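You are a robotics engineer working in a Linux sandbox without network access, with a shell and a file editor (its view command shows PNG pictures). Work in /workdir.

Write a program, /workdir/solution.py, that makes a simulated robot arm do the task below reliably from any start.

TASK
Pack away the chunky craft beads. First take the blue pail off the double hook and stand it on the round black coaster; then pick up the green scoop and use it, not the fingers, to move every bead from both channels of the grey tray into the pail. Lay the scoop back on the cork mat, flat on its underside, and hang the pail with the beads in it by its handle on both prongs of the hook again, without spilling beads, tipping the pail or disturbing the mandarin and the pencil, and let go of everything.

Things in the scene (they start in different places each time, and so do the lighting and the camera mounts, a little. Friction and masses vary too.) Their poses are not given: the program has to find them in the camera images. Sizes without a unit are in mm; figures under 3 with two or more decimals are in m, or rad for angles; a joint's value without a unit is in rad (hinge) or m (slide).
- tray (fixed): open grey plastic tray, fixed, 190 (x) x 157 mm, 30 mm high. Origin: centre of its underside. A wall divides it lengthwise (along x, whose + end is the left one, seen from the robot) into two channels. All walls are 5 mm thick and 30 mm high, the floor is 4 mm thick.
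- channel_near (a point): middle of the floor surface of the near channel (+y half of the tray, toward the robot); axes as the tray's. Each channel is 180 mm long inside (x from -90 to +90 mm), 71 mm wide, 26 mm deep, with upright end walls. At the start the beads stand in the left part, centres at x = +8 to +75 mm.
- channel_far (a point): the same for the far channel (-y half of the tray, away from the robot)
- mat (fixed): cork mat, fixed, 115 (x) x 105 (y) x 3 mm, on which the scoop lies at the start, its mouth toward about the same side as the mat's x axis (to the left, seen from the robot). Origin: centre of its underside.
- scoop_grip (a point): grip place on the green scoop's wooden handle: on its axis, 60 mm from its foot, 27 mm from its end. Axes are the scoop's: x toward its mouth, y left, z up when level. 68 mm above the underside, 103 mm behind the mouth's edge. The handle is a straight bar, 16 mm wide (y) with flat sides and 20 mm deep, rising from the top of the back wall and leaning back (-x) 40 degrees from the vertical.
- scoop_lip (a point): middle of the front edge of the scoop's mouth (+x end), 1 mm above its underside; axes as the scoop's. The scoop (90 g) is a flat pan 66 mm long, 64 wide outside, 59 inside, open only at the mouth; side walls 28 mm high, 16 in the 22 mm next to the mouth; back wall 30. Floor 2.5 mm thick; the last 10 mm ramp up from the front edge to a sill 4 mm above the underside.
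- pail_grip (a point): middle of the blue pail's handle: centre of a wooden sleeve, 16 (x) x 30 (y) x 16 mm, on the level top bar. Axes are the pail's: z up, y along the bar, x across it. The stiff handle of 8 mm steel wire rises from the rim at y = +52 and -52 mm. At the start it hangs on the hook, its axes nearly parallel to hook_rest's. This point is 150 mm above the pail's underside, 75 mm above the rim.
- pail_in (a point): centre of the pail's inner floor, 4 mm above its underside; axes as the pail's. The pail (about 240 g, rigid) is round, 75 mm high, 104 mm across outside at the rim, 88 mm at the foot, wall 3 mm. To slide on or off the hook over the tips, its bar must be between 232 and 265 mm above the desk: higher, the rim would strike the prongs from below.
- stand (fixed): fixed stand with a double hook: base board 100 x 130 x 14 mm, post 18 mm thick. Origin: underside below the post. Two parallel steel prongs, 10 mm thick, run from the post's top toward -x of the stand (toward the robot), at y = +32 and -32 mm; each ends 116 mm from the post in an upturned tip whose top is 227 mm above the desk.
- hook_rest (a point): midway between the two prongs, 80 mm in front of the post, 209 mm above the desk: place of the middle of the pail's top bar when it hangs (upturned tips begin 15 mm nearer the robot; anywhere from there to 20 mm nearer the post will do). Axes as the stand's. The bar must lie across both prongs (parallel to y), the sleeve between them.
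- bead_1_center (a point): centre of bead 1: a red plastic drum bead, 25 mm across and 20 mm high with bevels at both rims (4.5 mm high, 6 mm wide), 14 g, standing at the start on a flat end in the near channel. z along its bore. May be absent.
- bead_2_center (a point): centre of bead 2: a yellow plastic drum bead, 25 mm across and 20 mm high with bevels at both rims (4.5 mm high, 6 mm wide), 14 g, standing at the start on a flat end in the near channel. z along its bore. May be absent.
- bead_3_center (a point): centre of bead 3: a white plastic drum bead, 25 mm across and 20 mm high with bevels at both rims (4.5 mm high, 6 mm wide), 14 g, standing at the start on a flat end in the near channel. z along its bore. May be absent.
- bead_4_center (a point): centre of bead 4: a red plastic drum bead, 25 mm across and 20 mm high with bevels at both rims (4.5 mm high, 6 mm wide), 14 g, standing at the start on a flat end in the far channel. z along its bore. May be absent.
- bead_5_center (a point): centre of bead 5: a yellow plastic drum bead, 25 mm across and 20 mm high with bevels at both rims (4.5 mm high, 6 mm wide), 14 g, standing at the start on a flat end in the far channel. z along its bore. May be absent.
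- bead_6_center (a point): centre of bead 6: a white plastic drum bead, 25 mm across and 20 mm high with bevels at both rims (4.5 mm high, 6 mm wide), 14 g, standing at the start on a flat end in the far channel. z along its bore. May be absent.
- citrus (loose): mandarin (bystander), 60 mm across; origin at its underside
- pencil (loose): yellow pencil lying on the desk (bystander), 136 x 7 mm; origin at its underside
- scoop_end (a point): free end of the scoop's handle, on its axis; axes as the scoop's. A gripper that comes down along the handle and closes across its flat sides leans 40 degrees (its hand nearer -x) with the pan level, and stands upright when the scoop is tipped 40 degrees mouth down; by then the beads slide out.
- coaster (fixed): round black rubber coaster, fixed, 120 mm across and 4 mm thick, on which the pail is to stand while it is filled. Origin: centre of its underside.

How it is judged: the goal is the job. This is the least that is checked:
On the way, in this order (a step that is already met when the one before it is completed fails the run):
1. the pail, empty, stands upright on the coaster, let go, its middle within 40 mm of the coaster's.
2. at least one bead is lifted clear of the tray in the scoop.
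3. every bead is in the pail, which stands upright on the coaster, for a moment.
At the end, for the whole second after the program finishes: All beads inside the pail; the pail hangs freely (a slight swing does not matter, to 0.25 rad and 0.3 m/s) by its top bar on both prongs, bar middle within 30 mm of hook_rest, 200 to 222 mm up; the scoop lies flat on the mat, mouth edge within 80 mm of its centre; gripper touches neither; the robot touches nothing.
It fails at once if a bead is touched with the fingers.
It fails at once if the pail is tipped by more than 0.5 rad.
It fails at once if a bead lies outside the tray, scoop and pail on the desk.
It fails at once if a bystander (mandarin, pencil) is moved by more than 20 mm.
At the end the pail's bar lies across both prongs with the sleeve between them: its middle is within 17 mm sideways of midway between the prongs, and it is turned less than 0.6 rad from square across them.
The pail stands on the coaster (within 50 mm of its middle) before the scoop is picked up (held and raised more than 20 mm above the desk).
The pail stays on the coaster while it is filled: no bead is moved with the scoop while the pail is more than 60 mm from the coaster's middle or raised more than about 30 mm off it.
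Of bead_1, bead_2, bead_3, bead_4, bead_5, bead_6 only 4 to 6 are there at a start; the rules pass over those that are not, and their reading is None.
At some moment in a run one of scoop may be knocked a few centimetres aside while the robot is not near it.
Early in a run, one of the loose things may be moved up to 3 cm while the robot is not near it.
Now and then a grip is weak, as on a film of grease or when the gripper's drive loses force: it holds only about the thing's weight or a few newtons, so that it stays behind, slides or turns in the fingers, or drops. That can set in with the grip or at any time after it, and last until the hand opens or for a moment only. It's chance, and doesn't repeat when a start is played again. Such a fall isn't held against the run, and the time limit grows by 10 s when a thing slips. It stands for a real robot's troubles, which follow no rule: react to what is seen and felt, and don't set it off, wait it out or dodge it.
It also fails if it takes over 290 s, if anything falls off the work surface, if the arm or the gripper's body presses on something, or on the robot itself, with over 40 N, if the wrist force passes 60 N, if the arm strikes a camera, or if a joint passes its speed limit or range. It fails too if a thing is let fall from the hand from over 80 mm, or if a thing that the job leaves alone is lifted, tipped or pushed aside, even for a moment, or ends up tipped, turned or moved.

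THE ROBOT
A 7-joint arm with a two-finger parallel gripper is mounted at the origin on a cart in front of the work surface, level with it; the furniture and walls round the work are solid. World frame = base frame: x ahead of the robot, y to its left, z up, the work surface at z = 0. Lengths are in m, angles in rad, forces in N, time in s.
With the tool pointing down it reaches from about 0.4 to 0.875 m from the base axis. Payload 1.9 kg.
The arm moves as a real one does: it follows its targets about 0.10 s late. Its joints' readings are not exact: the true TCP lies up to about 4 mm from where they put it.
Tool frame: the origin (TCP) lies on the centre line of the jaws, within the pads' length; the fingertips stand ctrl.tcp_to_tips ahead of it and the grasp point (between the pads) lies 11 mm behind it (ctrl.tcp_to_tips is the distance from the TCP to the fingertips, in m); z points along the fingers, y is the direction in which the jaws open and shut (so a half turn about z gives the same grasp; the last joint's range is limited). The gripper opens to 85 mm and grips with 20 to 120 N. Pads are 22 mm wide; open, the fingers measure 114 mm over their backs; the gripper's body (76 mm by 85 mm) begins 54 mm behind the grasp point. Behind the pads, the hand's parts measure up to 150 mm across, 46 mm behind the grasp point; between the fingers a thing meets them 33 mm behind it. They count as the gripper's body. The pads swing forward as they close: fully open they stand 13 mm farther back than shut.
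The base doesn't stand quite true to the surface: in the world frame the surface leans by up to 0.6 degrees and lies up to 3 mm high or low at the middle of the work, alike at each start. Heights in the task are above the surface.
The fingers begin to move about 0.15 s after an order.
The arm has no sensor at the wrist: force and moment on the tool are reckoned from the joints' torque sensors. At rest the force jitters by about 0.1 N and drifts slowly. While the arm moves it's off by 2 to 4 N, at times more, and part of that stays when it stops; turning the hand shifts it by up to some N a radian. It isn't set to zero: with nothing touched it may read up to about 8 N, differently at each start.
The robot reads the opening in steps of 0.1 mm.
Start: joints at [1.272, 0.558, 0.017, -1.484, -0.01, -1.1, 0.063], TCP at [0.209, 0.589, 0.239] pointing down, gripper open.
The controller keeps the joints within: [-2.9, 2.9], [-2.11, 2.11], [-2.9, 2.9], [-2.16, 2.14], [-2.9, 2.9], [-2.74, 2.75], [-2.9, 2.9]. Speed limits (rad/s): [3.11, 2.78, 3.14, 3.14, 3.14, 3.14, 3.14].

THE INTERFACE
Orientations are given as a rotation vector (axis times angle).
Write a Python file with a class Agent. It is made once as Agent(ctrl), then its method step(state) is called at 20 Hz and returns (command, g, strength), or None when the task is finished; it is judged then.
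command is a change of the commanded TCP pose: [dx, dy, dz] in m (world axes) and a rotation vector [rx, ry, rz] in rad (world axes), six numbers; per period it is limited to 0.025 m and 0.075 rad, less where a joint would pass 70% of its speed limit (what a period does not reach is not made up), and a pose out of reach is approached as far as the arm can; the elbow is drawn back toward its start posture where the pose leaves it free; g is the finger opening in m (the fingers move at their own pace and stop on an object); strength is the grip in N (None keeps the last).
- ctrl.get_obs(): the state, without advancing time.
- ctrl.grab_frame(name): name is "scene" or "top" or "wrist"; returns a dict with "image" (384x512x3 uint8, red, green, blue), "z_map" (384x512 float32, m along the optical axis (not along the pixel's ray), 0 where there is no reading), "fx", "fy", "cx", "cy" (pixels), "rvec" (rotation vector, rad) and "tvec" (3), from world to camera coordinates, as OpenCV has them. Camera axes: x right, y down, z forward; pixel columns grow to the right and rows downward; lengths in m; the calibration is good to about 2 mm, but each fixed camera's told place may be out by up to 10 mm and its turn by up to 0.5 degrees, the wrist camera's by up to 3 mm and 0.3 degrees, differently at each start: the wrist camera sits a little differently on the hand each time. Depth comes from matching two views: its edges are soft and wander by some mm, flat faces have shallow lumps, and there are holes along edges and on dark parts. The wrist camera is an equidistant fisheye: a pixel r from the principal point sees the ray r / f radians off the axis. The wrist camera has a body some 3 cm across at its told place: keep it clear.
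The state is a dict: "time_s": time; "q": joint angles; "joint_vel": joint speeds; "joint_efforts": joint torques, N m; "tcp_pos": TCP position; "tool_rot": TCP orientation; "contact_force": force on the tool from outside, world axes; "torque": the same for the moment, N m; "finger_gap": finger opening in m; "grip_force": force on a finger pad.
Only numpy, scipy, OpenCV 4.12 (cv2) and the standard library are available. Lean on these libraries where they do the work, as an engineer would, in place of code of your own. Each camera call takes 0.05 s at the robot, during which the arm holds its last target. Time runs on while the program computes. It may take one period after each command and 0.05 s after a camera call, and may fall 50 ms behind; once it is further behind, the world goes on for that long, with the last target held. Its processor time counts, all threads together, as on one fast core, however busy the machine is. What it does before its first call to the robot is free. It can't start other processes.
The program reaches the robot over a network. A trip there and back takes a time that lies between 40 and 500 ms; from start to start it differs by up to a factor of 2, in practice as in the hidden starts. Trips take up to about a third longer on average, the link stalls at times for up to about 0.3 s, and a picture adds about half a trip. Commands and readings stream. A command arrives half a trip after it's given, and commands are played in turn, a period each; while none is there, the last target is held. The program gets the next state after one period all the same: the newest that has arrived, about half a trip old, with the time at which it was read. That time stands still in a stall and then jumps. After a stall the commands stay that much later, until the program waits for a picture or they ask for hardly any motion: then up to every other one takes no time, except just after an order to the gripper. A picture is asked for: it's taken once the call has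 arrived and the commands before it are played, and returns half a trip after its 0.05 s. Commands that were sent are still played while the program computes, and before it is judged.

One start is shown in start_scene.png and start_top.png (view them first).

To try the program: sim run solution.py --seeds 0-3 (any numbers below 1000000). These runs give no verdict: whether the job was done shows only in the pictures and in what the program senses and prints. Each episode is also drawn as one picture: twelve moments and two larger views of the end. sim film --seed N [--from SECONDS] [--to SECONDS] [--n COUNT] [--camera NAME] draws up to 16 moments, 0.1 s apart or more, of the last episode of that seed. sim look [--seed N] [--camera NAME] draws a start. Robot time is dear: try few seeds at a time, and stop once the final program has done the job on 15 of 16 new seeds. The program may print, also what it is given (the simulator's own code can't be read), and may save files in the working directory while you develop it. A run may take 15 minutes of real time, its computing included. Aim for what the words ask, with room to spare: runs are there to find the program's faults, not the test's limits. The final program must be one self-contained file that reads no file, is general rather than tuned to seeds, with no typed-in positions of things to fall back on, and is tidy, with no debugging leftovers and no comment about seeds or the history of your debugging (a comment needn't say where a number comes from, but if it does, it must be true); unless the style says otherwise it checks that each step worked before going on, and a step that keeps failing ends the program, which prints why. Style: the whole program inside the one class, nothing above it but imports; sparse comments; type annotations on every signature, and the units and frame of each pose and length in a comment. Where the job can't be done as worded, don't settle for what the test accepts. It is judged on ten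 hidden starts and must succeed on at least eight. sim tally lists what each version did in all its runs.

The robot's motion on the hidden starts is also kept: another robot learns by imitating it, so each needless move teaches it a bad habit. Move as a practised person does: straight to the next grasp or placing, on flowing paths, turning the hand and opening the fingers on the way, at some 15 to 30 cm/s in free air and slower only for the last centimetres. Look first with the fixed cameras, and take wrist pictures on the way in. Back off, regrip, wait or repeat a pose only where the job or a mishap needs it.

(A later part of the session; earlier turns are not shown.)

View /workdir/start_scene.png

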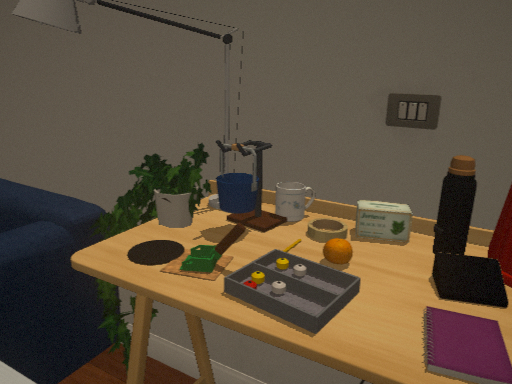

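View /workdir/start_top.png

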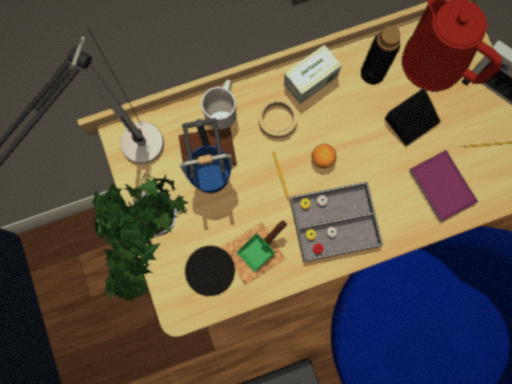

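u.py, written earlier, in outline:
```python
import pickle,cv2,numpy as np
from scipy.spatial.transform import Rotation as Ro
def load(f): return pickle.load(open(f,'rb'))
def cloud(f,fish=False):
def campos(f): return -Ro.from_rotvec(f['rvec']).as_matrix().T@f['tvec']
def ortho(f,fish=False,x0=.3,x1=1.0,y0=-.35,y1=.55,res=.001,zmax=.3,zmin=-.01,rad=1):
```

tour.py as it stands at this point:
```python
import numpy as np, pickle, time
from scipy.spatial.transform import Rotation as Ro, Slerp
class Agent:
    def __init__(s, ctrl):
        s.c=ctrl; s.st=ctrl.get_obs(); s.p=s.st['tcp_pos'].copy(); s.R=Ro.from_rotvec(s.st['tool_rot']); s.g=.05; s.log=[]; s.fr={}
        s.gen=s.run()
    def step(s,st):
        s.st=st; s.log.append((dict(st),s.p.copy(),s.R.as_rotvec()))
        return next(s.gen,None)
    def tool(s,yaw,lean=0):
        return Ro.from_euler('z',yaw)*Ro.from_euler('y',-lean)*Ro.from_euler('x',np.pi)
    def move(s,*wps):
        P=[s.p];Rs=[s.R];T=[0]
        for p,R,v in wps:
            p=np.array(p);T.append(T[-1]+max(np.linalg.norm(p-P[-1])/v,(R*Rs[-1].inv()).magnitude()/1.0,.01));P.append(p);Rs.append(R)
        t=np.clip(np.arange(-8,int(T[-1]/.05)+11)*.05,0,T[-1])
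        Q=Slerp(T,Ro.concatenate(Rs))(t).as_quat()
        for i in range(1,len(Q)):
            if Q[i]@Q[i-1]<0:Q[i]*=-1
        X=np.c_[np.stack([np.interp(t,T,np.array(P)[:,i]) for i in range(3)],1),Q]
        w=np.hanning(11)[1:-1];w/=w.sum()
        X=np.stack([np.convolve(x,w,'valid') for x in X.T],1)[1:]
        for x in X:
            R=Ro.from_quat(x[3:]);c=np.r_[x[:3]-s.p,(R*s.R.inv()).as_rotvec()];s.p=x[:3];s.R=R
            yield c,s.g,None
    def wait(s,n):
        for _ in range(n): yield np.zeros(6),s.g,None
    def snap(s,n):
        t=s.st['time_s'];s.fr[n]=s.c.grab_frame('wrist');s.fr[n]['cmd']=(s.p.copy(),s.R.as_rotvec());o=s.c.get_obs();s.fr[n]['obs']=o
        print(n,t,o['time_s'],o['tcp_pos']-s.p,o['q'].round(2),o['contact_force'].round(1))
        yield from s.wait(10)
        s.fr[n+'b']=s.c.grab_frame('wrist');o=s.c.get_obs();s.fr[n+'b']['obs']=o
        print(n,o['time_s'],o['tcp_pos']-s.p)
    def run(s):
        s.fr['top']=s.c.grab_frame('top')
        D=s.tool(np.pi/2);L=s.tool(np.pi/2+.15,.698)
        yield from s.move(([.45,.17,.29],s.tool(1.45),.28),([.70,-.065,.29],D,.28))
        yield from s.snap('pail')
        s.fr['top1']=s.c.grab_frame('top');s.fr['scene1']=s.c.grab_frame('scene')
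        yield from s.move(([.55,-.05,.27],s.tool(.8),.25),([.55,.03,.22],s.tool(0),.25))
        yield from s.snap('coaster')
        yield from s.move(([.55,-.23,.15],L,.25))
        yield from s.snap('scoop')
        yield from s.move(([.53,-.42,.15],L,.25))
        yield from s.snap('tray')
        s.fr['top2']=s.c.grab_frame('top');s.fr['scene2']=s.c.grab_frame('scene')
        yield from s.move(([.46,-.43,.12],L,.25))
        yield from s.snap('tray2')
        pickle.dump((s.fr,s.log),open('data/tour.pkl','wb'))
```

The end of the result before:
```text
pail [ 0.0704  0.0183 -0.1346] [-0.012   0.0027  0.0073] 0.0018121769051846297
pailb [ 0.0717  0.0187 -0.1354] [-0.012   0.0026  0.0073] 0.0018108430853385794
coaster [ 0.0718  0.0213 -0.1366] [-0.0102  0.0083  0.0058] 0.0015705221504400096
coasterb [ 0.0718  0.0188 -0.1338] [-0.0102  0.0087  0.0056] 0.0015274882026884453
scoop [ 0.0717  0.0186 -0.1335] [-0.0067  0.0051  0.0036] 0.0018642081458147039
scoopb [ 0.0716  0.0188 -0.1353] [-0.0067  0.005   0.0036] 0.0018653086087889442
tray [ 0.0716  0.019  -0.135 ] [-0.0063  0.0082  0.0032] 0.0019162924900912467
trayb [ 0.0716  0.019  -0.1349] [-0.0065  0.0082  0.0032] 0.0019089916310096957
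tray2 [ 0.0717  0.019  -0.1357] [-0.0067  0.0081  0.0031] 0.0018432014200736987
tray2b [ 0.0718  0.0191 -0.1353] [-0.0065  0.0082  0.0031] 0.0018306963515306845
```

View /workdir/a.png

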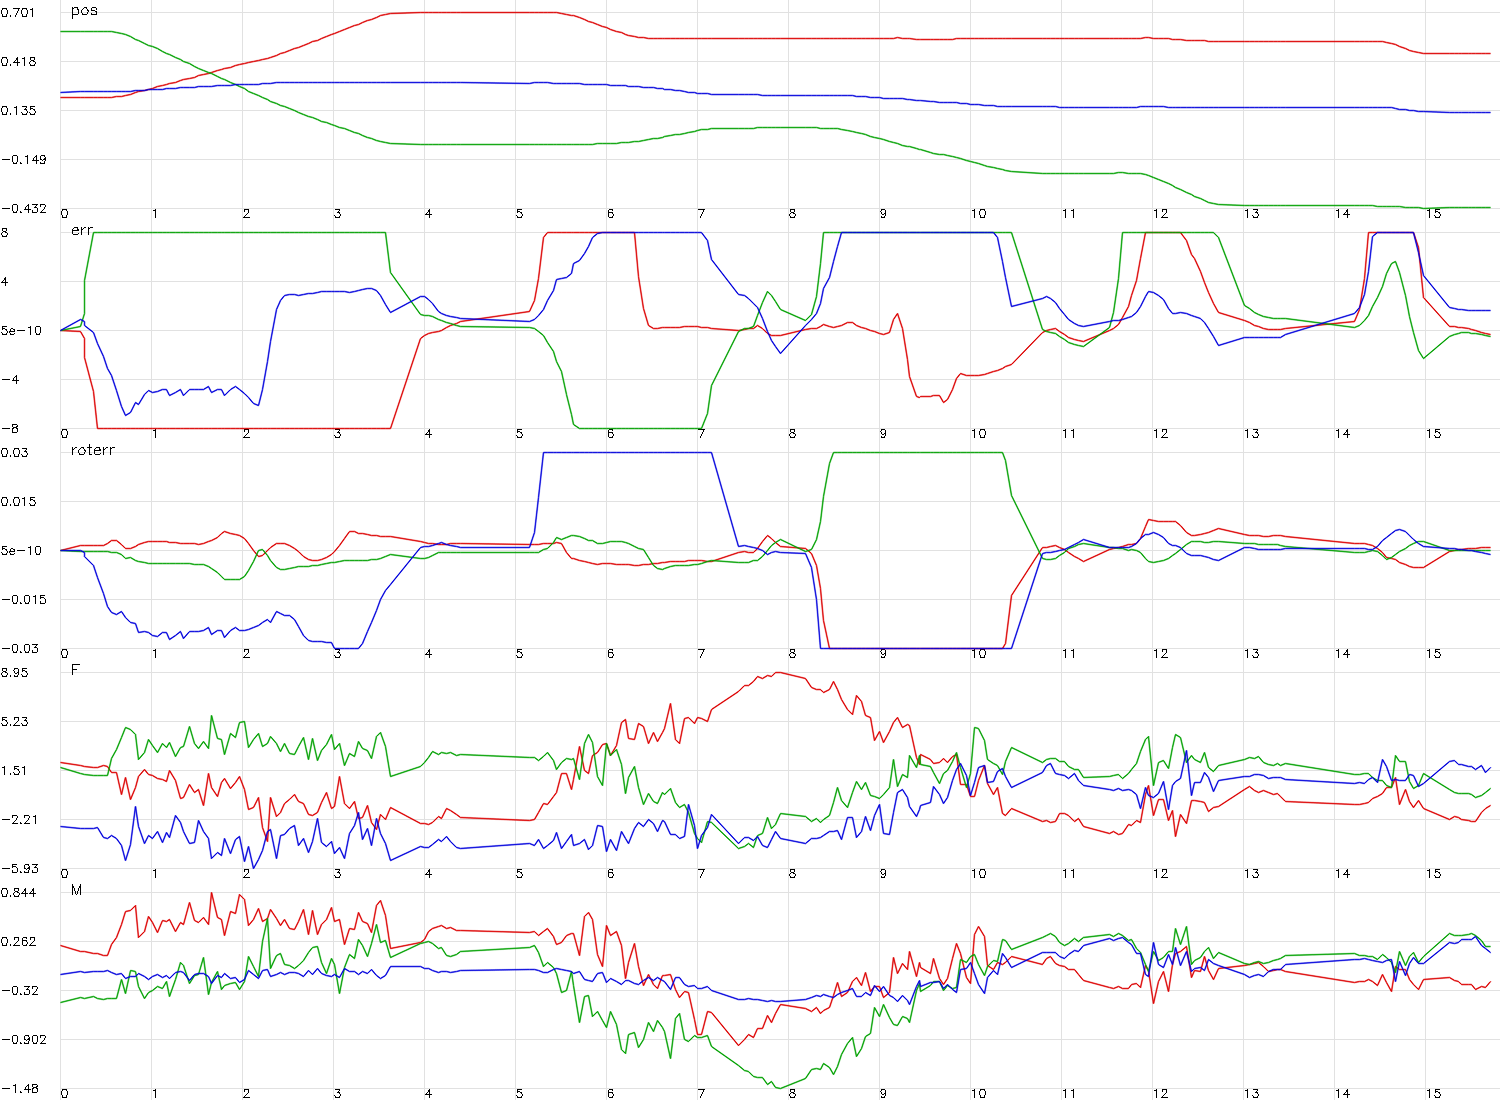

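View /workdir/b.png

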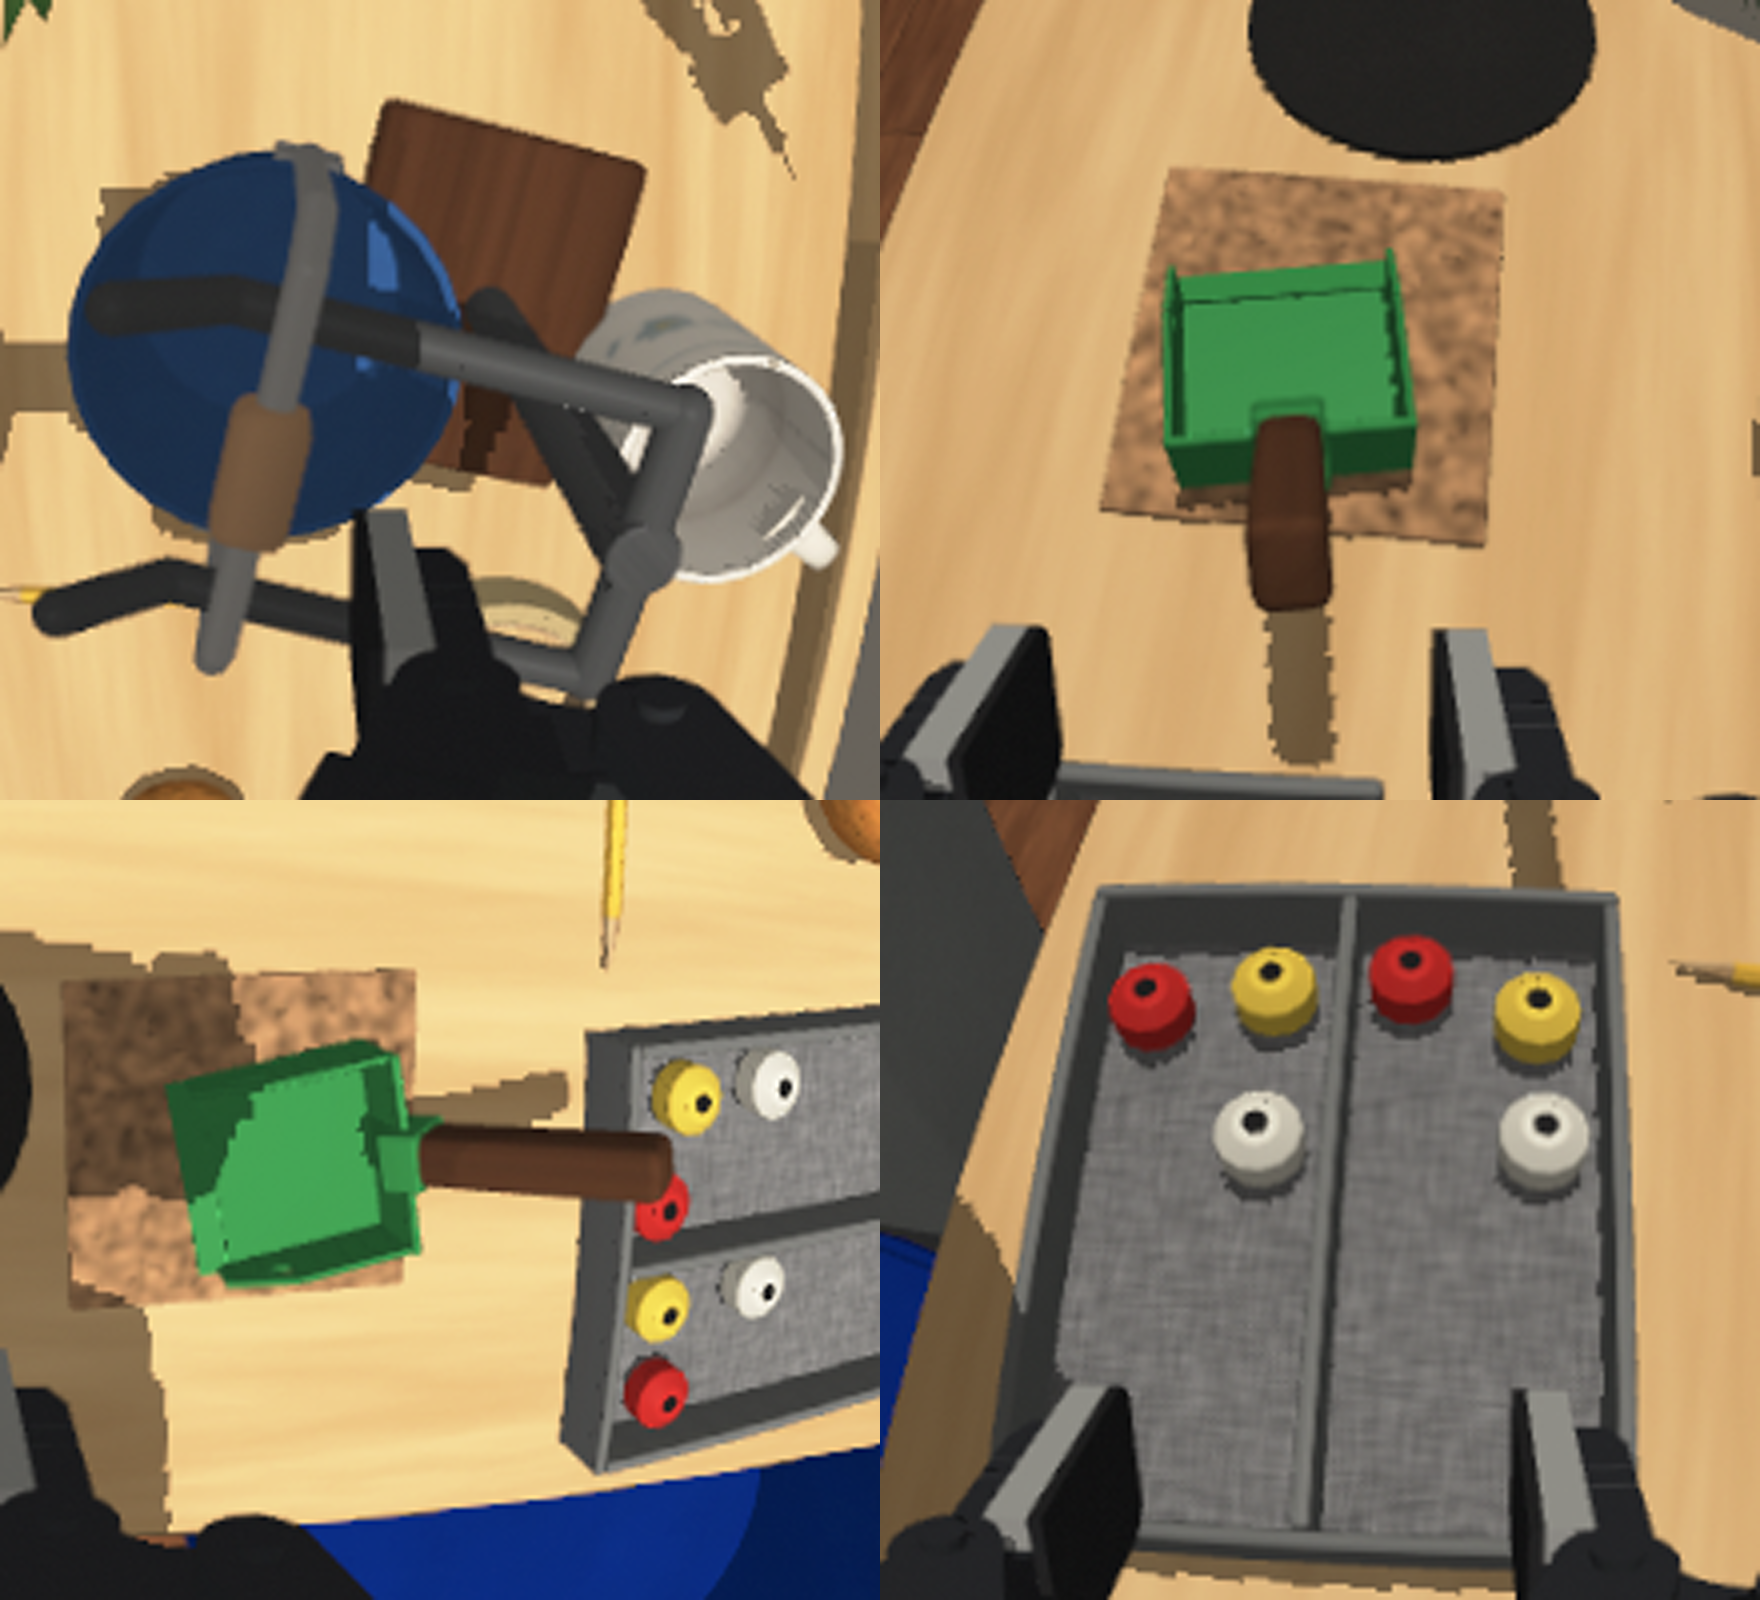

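```bash
cd /workdir; mkdir -p src; cat > src/head.py <<'E'
import itertools
from types import SimpleNamespace
from typing import Callable, Generator, Iterable, Optional, Sequence

import cv2
import numpy as np
from scipy.optimize import least_squares
from scipy.spatial import ConvexHull
from scipy.spatial.transform import Rotation, Slerp


class Agent:
    """Moves the pail to the coaster, scoops the beads into it and hangs it up again.

    Lengths are in m, angles in rad, forces in N, times in s. A pose is a 4x4 matrix, in the
    world frame unless its comment says otherwise. The things' frames, all with z up:
    pail: middle of the sleeve, y along the bar;  hook: hook_rest, x toward the post;
    scoop: underside below the middle of the lip, x out of the mouth;
    tray, mat, coaster: centre of the underside, the tray's x toward the beads' end.
    """

E
cat > src/vision.py <<'E'
    # ---------------------------------------------------------------- geometry

    @staticmethod
    def pose(xyz: Sequence[float] = (0, 0, 0), yaw: float = 0.0, pitch: float = 0.0,
             roll: float = 0.0) -> np.ndarray:
        """Pose at xyz (m); a positive pitch (rad) lowers the x axis."""
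        pose = np.eye(4)
        pose[:3, :3] = Rotation.from_euler("ZYX", [yaw, pitch, roll]).as_matrix()
        pose[:3, 3] = xyz
        return pose

    @staticmethod
    def from_rotvec(xyz: np.ndarray, rotvec: np.ndarray) -> np.ndarray:
        pose = np.eye(4)
        pose[:3, :3] = cv2.Rodrigues(np.asarray(rotvec, float))[0]
        pose[:3, 3] = xyz
        return pose

    @staticmethod
    def shifted(pose: np.ndarray, offset: Sequence[float]) -> np.ndarray:
        """The pose moved by offset (m, world axes)."""
        moved = pose.copy()
        moved[:3, 3] += offset
        return moved

    @staticmethod
    def world(pose: np.ndarray, points: np.ndarray) -> np.ndarray:
        return np.asarray(points) @ pose[:3, :3].T + pose[:3, 3]

    @staticmethod
    def local(pose: np.ndarray, points: np.ndarray) -> np.ndarray:
        return (points - pose[:3, 3]) @ pose[:3, :3]

    @staticmethod
    def yaw_of(pose: np.ndarray) -> float:
        return float(np.arctan2(-pose[0, 1], pose[1, 1]))

    @staticmethod
    def tilt_of(pose: np.ndarray) -> float:
        return float(np.arccos(np.clip(pose[2, 2], -1, 1)))

    @staticmethod
    def angle_between(a: np.ndarray, b: np.ndarray) -> float:
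        return float(np.arccos(np.clip((np.sum(a[:3, :3] * b[:3, :3]) - 1) / 2, -1, 1)))

    # ---------------------------------------------------------------- shapes (m, own frames)

    @staticmethod
    def box(xs: Sequence[float], ys: Sequence[float], zs: Sequence[float]) -> np.ndarray:
        return np.array(list(itertools.product(xs, ys, zs)), float)

    @staticmethod
    def ring(radius: float, z: float) -> np.ndarray:
        turn = np.linspace(0, 2 * np.pi, 32, endpoint=False)
        return np.c_[radius * np.cos(turn), radius * np.sin(turn), np.full(32, z)]

    @staticmethod
    def solid_distance(parts: list[np.ndarray]) -> Callable[[np.ndarray], np.ndarray]:
        """Signed distance to a union of convex parts, each given by its corners."""
        faces = [np.unique(ConvexHull(part).equations.round(9), axis=0) for part in parts]
        return lambda p: np.min([(f[:, :3] @ p.T + f[:, 3:]).max(0) for f in faces], 0)

    @staticmethod
    def rod_distance(points: np.ndarray, start: Sequence[float], end: Sequence[float],
                     radius: float) -> np.ndarray:
        axis, rel = np.subtract(end, start), points - start
        along = np.clip(rel @ axis / (axis @ axis), 0, 1)
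        return np.linalg.norm(rel - along[:, None] * axis, axis=1) - radius

    def pail_distance(self, points: np.ndarray) -> np.ndarray:
        radial, z = np.hypot(points[:, 0], points[:, 1]), points[:, 2]
        off_wall = np.abs(radial - 0.0505 - (z + 0.075) * 8 / 75) - 0.0015
        wall = np.maximum(off_wall, np.abs(z + 0.1125) - 0.0375)
        floor = np.maximum(radial - 0.044, np.abs(z + 0.148) - 0.002)
        return np.minimum.reduce([wall, floor, self.bail_distance(points)])

    def bail_distance(self, points: np.ndarray) -> np.ndarray:
        """Signed distance to the pail's handle: sleeve, bar and legs."""
        folded = np.c_[points[:, 0], np.abs(points[:, 1]), points[:, 2]]
        sleeve = np.abs(points) - (0.005, 0.012, 0.005)
        sleeve = np.linalg.norm(np.maximum(sleeve, 0), axis=1) + np.minimum(sleeve.max(1), 0)
        return np.minimum.reduce([
            sleeve - 0.003,
            self.rod_distance(folded, (0, 0, 0), (0, 0.052, 0), 0.004),
            self.rod_distance(folded, (0, 0.052, 0), (0, 0.052, -0.075), 0.004)])

    def hook_distance(self, points: np.ndarray) -> np.ndarray:
        folded = np.c_[points[:, 0], np.abs(points[:, 1]), points[:, 2]]
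        bend, root = (-0.015, 0.032, -0.009), (0.08, 0.032, -0.009)
        return np.minimum.reduce([
            self.rod_distance(folded, (-0.036, 0.032, 0.013), bend, 0.005),
            self.rod_distance(folded, bend, root, 0.005),
            self.rod_distance(folded, root, (0.08, 0, -0.009), 0.006),
            self.rod_distance(folded, (0.08, 0, -0.009), (0.08, 0, -0.19), 0.009)])

    def build_shapes(self) -> None:
        """Each shape has convex parts that make its outline and a signed distance."""
        def prism(profile: list[tuple[float, float]], y0: float, y1: float) -> np.ndarray:
            return np.array([(x, y, z) for x, z in profile for y in (y0, y1)])

        side = [(0, 0), (0, 0.016), (-0.022, 0.028), (-0.066, 0.028), (-0.066, 0)]
        pan = [self.box((-0.066, -0.01), (-0.032, 0.032), (0, 0.0025)),
               prism([(0, 0), (0, 0.001), (-0.01, 0.004), (-0.01, 0)], -0.032, 0.032),
               prism(side, 0.0295, 0.032), prism(side, -0.032, -0.0295),
               self.box((-0.066, -0.0635), (-0.032, 0.032), (0, 0.03))]
        handle = self.world(self.scoop_grip,
                            self.box((-0.01, 0.01), (-0.008, 0.008), (-0.027, 0.05)))
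        self.scoop_shape = SimpleNamespace(parts=pan, distance=self.solid_distance(pan + [handle]))
        self.handle_distance = self.solid_distance([handle])
        self.scoop_corners = np.vstack(pan + [handle])
        self.tray_shape = SimpleNamespace(
            parts=[self.box((-0.095, 0.095), (-0.0785, 0.0785), (0, 0.03))],
            distance=lambda p: p[:, 2] - self.TRAY_FLOOR)
        self.pail_shape = SimpleNamespace(
            parts=[np.vstack([self.ring(0.052, -0.075), self.ring(0.044, -0.15)])],
            distance=self.pail_distance)
        self.hook_shape = SimpleNamespace(parts=[], distance=self.hook_distance)
        self.coaster_shape = SimpleNamespace(
            parts=[np.vstack([self.ring(0.06, 0), self.ring(0.06, self.COASTER_TOP)])],
            distance=lambda p: p[:, 2])

    # ---------------------------------------------------------------- pictures

    def look(self, camera: str) -> SimpleNamespace:
        """Takes a picture; its points (m) and the camera's pose are in the world frame."""
        frame = self.ctrl.grab_frame(camera)
        self.state = self.ctrl.get_obs()
        if camera not in self.rays:
            rows, cols = np.indices(frame["z_map"].shape)
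            x, y = (cols - frame["cx"]) / frame["fx"], (rows - frame["cy"]) / frame["fy"]
            if camera == "wrist":
                off_axis = np.hypot(x, y) + 1e-9
                x, y = np.array([x, y]) * np.tan(off_axis) / off_axis
            self.rays[camera] = np.dstack([x, y, np.ones_like(x)]).astype(np.float32)
        eye = np.linalg.inv(self.from_rotvec(frame["tvec"], frame["rvec"]))
        rays, depth = self.rays[camera], frame["z_map"]
        points = cv2.transform(rays * depth[..., None], eye[:3])
        image = cv2.GaussianBlur(frame["image"].astype(np.float32), (3, 3), 0.6) + 1
        red, green, blue = cv2.split(image)
        kernel = np.ones((3, 3), np.uint8)
        step = cv2.morphologyEx(depth, cv2.MORPH_GRADIENT, kernel)
        return SimpleNamespace(
            frame=frame, eye=eye, rays=rays, depth=depth, points=points, image=image,
            solid=(depth > 0) & (step < 0.03 * depth),
            green=(green > 1.45 * red) & (green > 1.25 * blue) & (blue > 0.95 * red) & (green > 25),
            blue=(blue > 1.5 * red) & (blue > 1.2 * green) & (blue > 25),
            warm=red > 1.38 * blue,
            grey=(red < 1.38 * blue) & (blue < 1.25 * red) & (green < 1.25 * red))

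    @staticmethod
    def grown(mask: np.ndarray, pixels: int) -> np.ndarray:
        return cv2.dilate(mask.astype(np.uint8), np.ones((2 * pixels + 1,) * 2, np.uint8)) > 0

    @staticmethod
    def largest(mask: np.ndarray) -> np.ndarray:
        count, labels, stats, _ = cv2.connectedComponentsWithStats(mask.astype(np.uint8))
        return labels == 1 + np.argmax(stats[1:, cv2.CC_STAT_AREA]) if count > 1 else mask

    @staticmethod
    def thinned(rows: np.ndarray, most: int) -> np.ndarray:
        return rows[np.linspace(0, len(rows) - 1, min(most, len(rows))).astype(int)]

    def border(self, view: SimpleNamespace, inside: np.ndarray, outside: np.ndarray) -> np.ndarray:
        """Rays (camera frame, at depth 1) along the border between two masks."""
        rays = []
        for a, b in ((np.s_[1:], np.s_[:-1]), (np.s_[:, 1:], np.s_[:, :-1])):
            across = (inside[a] & outside[b]) | (outside[a] & inside[b])
            rays.append((view.rays[a][across] + view.rays[b][across])[:, :2] / 2)
        return np.vstack(rays).astype(float)

    def outline_distance(self, view: SimpleNamespace, shape: SimpleNamespace, pose: np.ndarray,
                         rays: np.ndarray) -> np.ndarray:
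        """How far (m, at the thing's depth) each ray passes outside the shape's outline."""
        distances = []
        for part in shape.parts:
            corners = self.local(view.eye, self.world(pose, part))
            flat = corners[:, :2] / np.maximum(corners[:, 2:], 0.02)
            hull = flat[cv2.convexHull(flat.astype(np.float32), returnPoints=False)[:, 0]]
            edges = np.diff(hull, axis=0, append=hull[:1])
            normals = edges[:, ::-1] * (1, -1) / (np.hypot(*edges.T)[:, None] + 1e-12)
            beyond = normals @ rays.T - np.sum(normals * hull, 1)[:, None]
            distances.append(beyond.max(0) * corners[:, 2].mean())
        return np.min(distances, 0)

    def fit(self, view: SimpleNamespace, shape: SimpleNamespace, guess: np.ndarray,
            points: np.ndarray, rays: np.ndarray,
            leeway: Sequence[float]) -> tuple[np.ndarray, float]:
        """Fits a shape to depth points and outline rays.

        leeway: how far it may plausibly lie from the guess, along (m) and about (rad) its own
        axes. Returns the pose and the share of the data that lies within 3 mm of it.
        """
        points, rays = self.thinned(points, 350).astype(float), self.thinned(rays, 250)
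        leeway = np.asarray(leeway)

        def moved(change: np.ndarray) -> np.ndarray:
            return guess @ self.from_rotvec(*np.split(change * leeway, 2))

        def misses(change: np.ndarray) -> np.ndarray:
            pose = moved(change)
            miss = shape.distance(self.local(pose, points))
            if len(rays):
                miss = np.r_[miss, self.outline_distance(view, shape, pose, rays)]
            return miss

        def residuals(change: np.ndarray, scale: float) -> np.ndarray:
            miss = misses(change) / scale
            return np.r_[np.sign(miss) * np.sqrt(np.log1p(miss ** 2)), change]

        change = np.zeros(6)
        if len(points) + len(rays) < 40:
            return guess, 0.0
        for scale in (0.004, 0.001):
            change = least_squares(residuals, change, args=(scale,), method="lm", x_scale=1.0,
                                   max_nfev=12, ftol=2e-3).x
        return moved(change), float(np.mean(np.abs(misses(change)) < 0.003))

E
cat > t2.py <<'E'
from u import *
import time
src=open('src/head.py').read()+open('src/vision.py').read()
exec(src)
Agent.TRAY_FLOOR=.004;Agent.COASTER_TOP=.004
class C:
    def grab_frame(s,n): return s.f
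    def get_obs(s): return None
A=Agent.__new__(Agent);A.ctrl=C();A.rays={}
A.scoop_grip=A.pose((-.103,0,.068),0,-np.radians(40))@A.pose(roll=np.pi);A.build_shapes()
fr,log=load('data/tour.pkl')
def view(n):
    A.ctrl.f=fr[n];return A.look('wrist')
def draw(v,parts,T,k=4):
    im=cv2.resize(v.frame['image'][...,::-1],None,fx=k,fy=k,interpolation=cv2.INTER_CUBIC);f=v.frame;al=[]
    def pr(P):
        c=A.local(v.eye,A.world(T,P));r=np.hypot(c[:,0],c[:,1]);th=np.arctan2(r,c[:,2]);return (np.c_[c[:,0]/r*th*f['fx']+f['cx'],c[:,1]/r*th*f['fy']+f['cy']]+.5)*k-.5
    for p in parts:
        c=A.local(v.eye,A.world(T,p));h=p[cv2.convexHull((c[:,:2]/c[:,2:]).astype('f4'),returnPoints=False)[:,0]]
        for a,b in zip(h,np.roll(h,1,0)):
            q=pr(np.linspace(a,b,8));al.append(q);cv2.polylines(im,[q.round().astype('i4')],False,(255,0,255),1)
    c=np.vstack(al).mean(0).astype(int);im=cv2.copyMakeBorder(im,300,300,300,300,0)
    return im[c[1]:c[1]+600,c[0]:c[0]+600]
def show(T): return np.r_[T[:3,3]*1e3,np.degrees(Ro.from_matrix(T[:3,:3]).as_euler('ZYX'))].round(1)
if __name__=='__main__':
  ims=[]
  for n in ('pailb','coasterb','scoopb'):
    t=time.time();v=view(n);t1=time.time();g=A.pose((.53,-.075,.006),1.75)
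    L=A.local(g,v.points);m=A.largest(v.green&(np.linalg.norm(L,axis=-1)<.12)|v.green&(v.depth==0))
    hd=v.solid&v.warm&(np.linalg.norm(L-(-.1,0,.06),axis=-1)<.05)&(L[...,2]>.04)
    r=A.border(v,m,~m)
    T,q=A.fit(v,A.scoop_shape,g,v.points[m&v.solid|hd],r,[.02]*3+[.2]*3);print(n,show(T),q,t1-t,time.time()-t1)
    T2,q=A.fit(v,A.scoop_shape,T,v.points[m&v.solid|hd],r[:0],[.02]*3+[.2]*3);print(' depth',show(T2),q)
    T2,q=A.fit(v,A.scoop_shape,T,v.points[:0,0],r,[.02]*3+[.2]*3);print(' outline',show(T2),q)
    ims.append(draw(v,A.scoop_shape.parts+[A.scoop_corners[-8:]],T))
  for n in ('trayb','tray2b','coasterb'):
    v=view(n);g=A.pose((.505,-.32,.002),1.67)
    for it in range(2):
      L=A.local(g,v.points);fl=v.solid&v.grey&(abs(L[...,0])<.08)&(abs(abs(L[...,1])-.038)<.025)&(abs(L[...,2]-.004)<.006)
      r=A.border(v,v.grey&~A.grown((v.depth>0)&(v.depth<.16),5),v.warm);r=r[abs(A.outline_distance(v,A.tray_shape,g,r))<(.015,.004)[it]]
      g,q=A.fit(v,A.tray_shape,g,v.points[fl],r,[.02]*3+[.02,.02,.2]);print(n,show(g),q)
    T2,q=A.fit(v,A.tray_shape,g,v.points[:0,0],r,[.02]*3+[.002,.002,.2]);print(' outline',show(T2),q)
    ims.append(draw(v,A.tray_shape.parts,g,3))
  v=view('pailb');g=A.pose((.72,-.085,.213),-.2)
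  L=A.local(g,v.points);m=A.largest(v.blue&(v.points[...,2]>.02))
  near=v.solid&(np.hypot(L[...,0],L[...,1])<.065)&(abs(L[...,2])<.02)
  r=A.border(v,m,v.warm)
  T,q=A.fit(v,A.pail_shape,g,np.vstack([A.thinned(v.points[m&v.solid],200),A.thinned(v.points[near],200)]),r,[.02]*3+[.05,.05,.3]);print('pail',show(T),q)
  ims.append(draw(v,A.pail_shape.parts+[A.box((-.008,.008),(-.015,.015),(-.008,.008)),A.box((-.004,.004),(-.056,.056),(-.004,.004))],T))
  Q=v.points[v.solid&(abs(L[...,0]-.025)<.08)&(abs(L[...,1])<.06)&(abs(L[...,2])<.025)];Q=Q[A.pail_distance(A.local(T,Q))>.004]
  H,q=A.fit(v,A.hook_shape,T,Q,r[:0],[.02]*3+[.01,.01,.3]);print('hook',show(H),q)
  Q=A.local(H,v.points[v.solid&(abs(L[...,0]-.025)<.08)&(abs(L[...,1])<.07)&(abs(L[...,2])<.04)])
  for a,b in((0,1),(0,2)):
    im=np.zeros((600,600,3),'u1')
    for s in range(-300,300,40): im[s+300+20]=50;im[:,s+300+20]=50
    for p in Q: cv2.circle(im,(int(200+p[a]*4000),int(280-p[b]*4000)),1,(255,255,255))
    im[280]=im[:,200]=(0,0,255);ims.append(im)
  cv2.imwrite('a.png',np.vstack([np.hstack(ims[i:i+3]) for i in (0,3,6)]))
E
python3 t2.py
```

View /workdir/a.png

```text
pailb [520.6 -79.3  11.9 106.1  -0.3  -4.8] 0.9288194444444444 0.04298281669616699 0.06978249549865723
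 depth [520.4 -77.7  12.4 105.2  -1.2  -2.9] 0.98
 outline [518.2 -81.    2.9 105.    1.7 -11.5] 0.8849557522123894
coasterb [515.8 -76.8   9.7 104.5  -0.4  -0. ] 0.9366666666666666 0.005621671676635742 0.09204649925231934
 depth [516.2 -74.7  10.  103.7  -1.1   0.2] 0.9857142857142858
 outline [513.2 -80.   -0.4 102.2  -3.8   5.8] 0.916
scoopb [520.4 -78.4   6.6 102.4  -0.2  -0.9] 0.925 0.005542278289794922 0.061605215072631836
 depth [518.9 -78.8   6.8 102.7  -0.4  -0.4] 1.0
 outline [517.4 -73.9  -2.7 103.3  -0.5  -1. ] 0.828
trayb [ 503.7 -327.9    2.1   96.9   -0.2    0.3] 0.8633333333333333
trayb [ 502.9 -326.3    2.    98.4   -0.     0.3] 0.9816666666666667
 outline [ 501.4 -324.4   -3.    97.    -0.     0.3] 1.0
tray2b [ 502.  -324.5    1.8   96.9   -0.2    0.6] 0.915
tray2b [ 501.1 -324.8    1.7   97.6   -0.2    0.7] 0.9733333333333334
 outline [ 501.3 -323.5   -3.1   96.9   -0.2    0.6] 1.0
coasterb [ 501.9 -323.     4.6   97.2   -0.6    0.1] 0.9283333333333333
coasterb [ 503.1 -322.6    4.8   96.9   -0.7    0.2] 0.9116666666666666
 outline [ 499.  -327.8   -2.5   96.8   -0.7    0.3] 0.98
pail [715.6 -85.2 212.  -14.4   1.1   1.3] 0.7288135593220338
hook [713.3 -87.8 214.7 -12.8  -1.1  -0.7] 0.9885714285714285
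```

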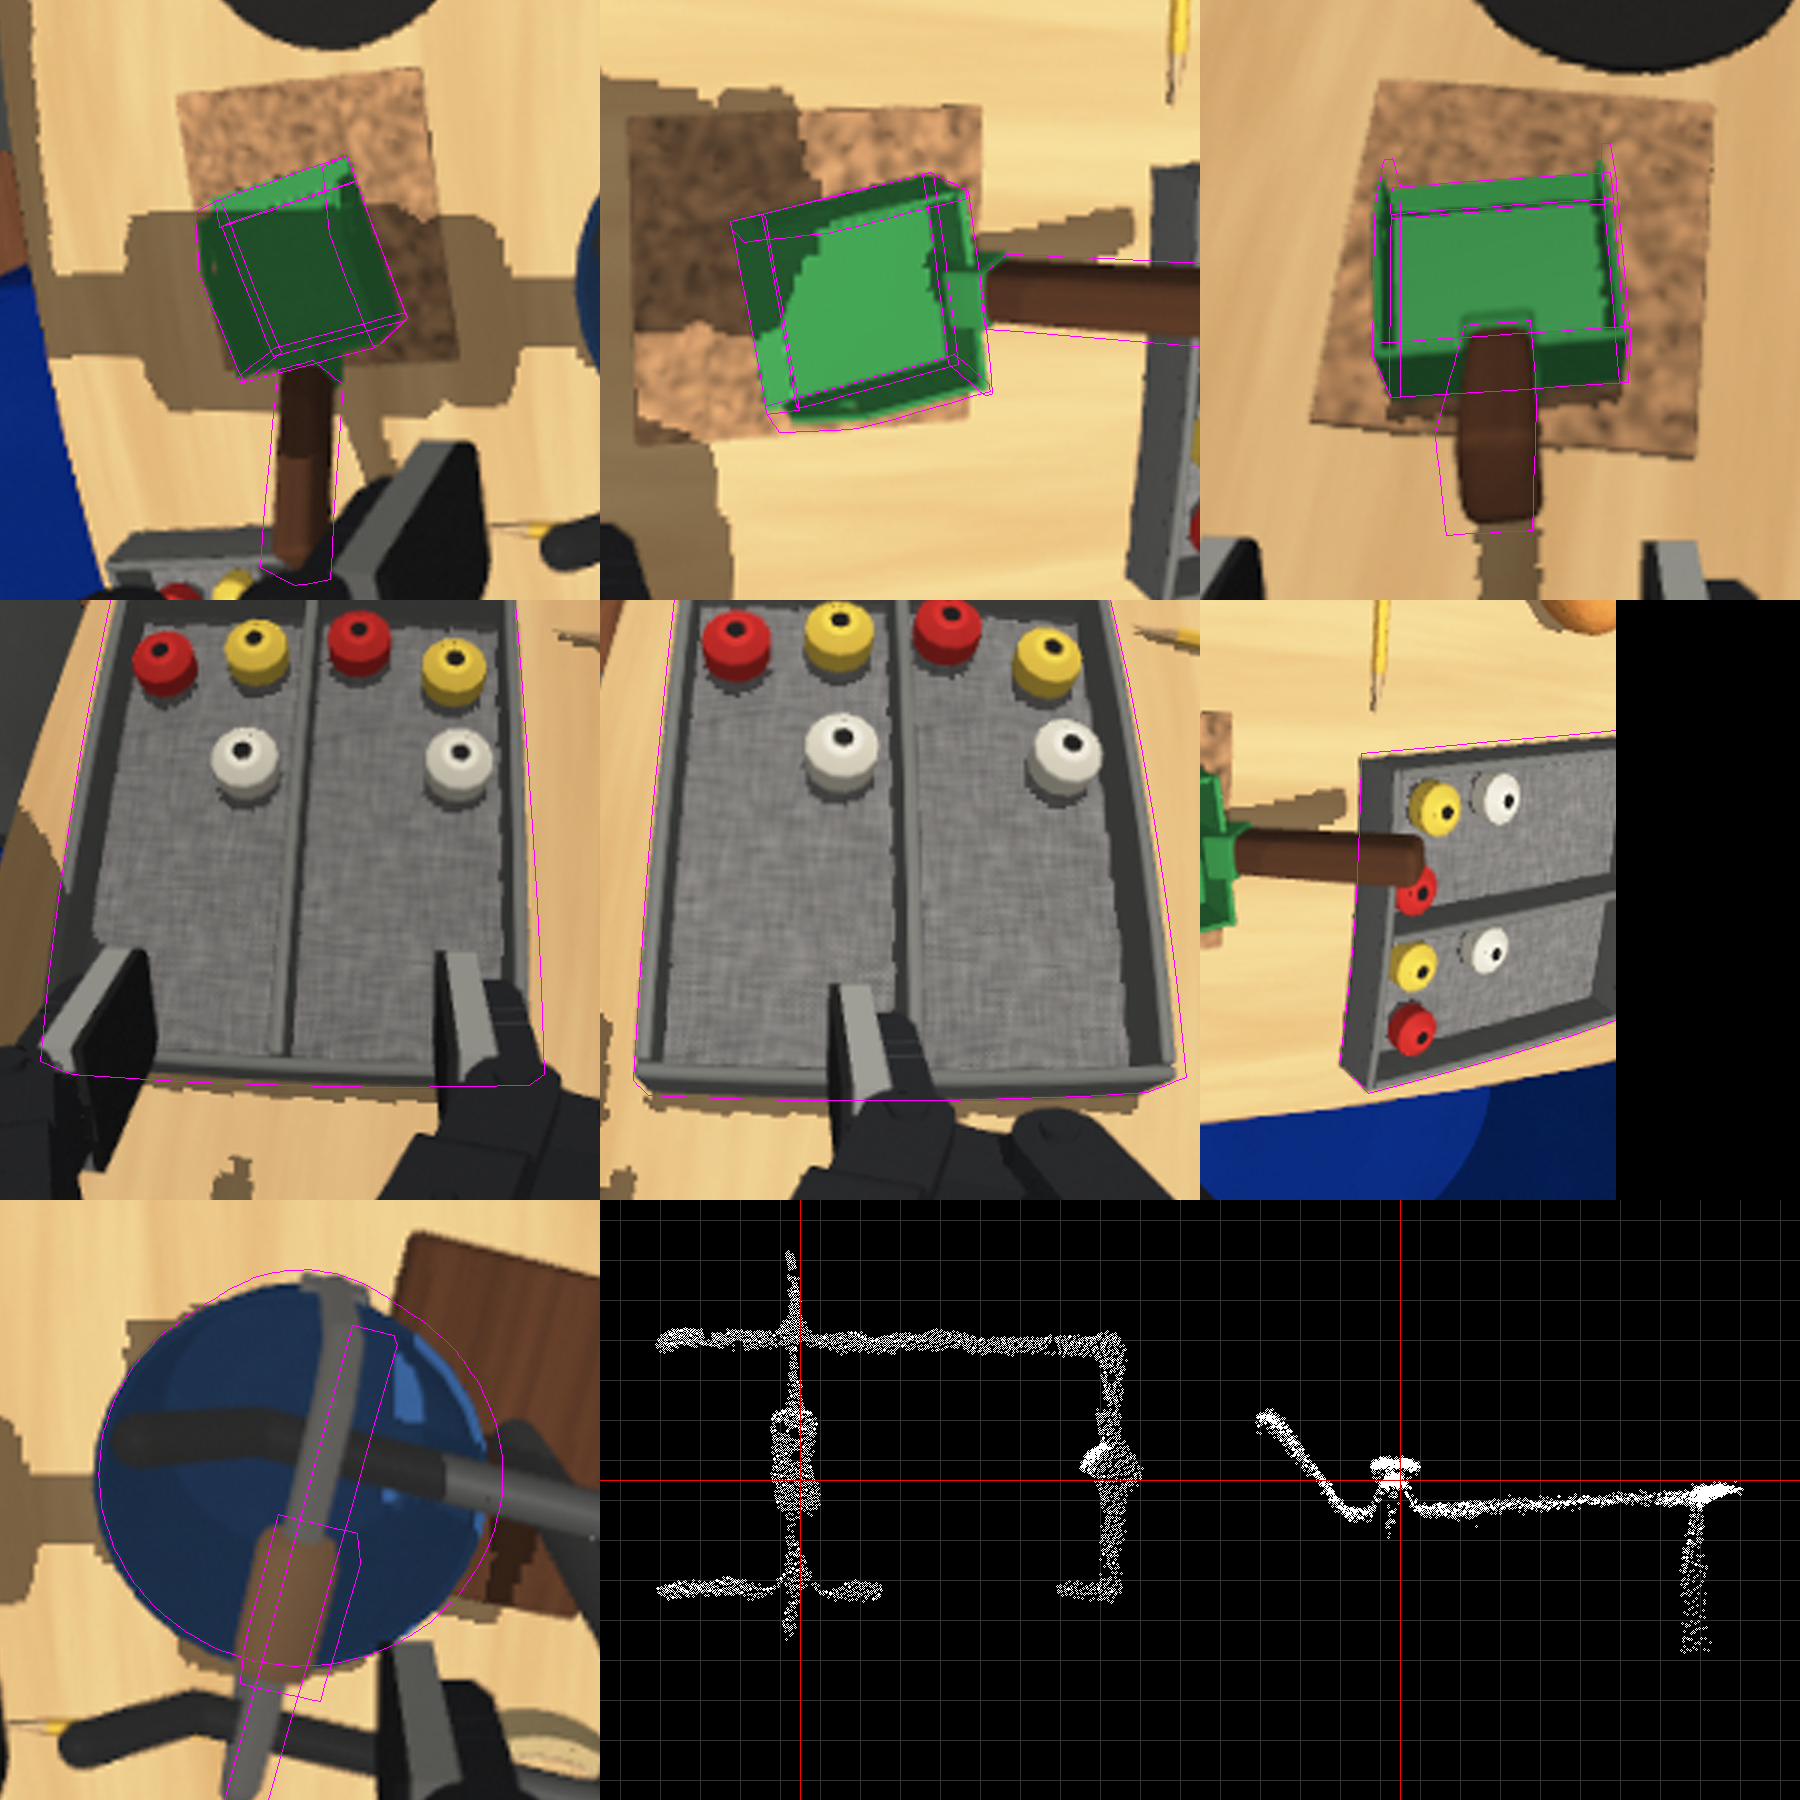

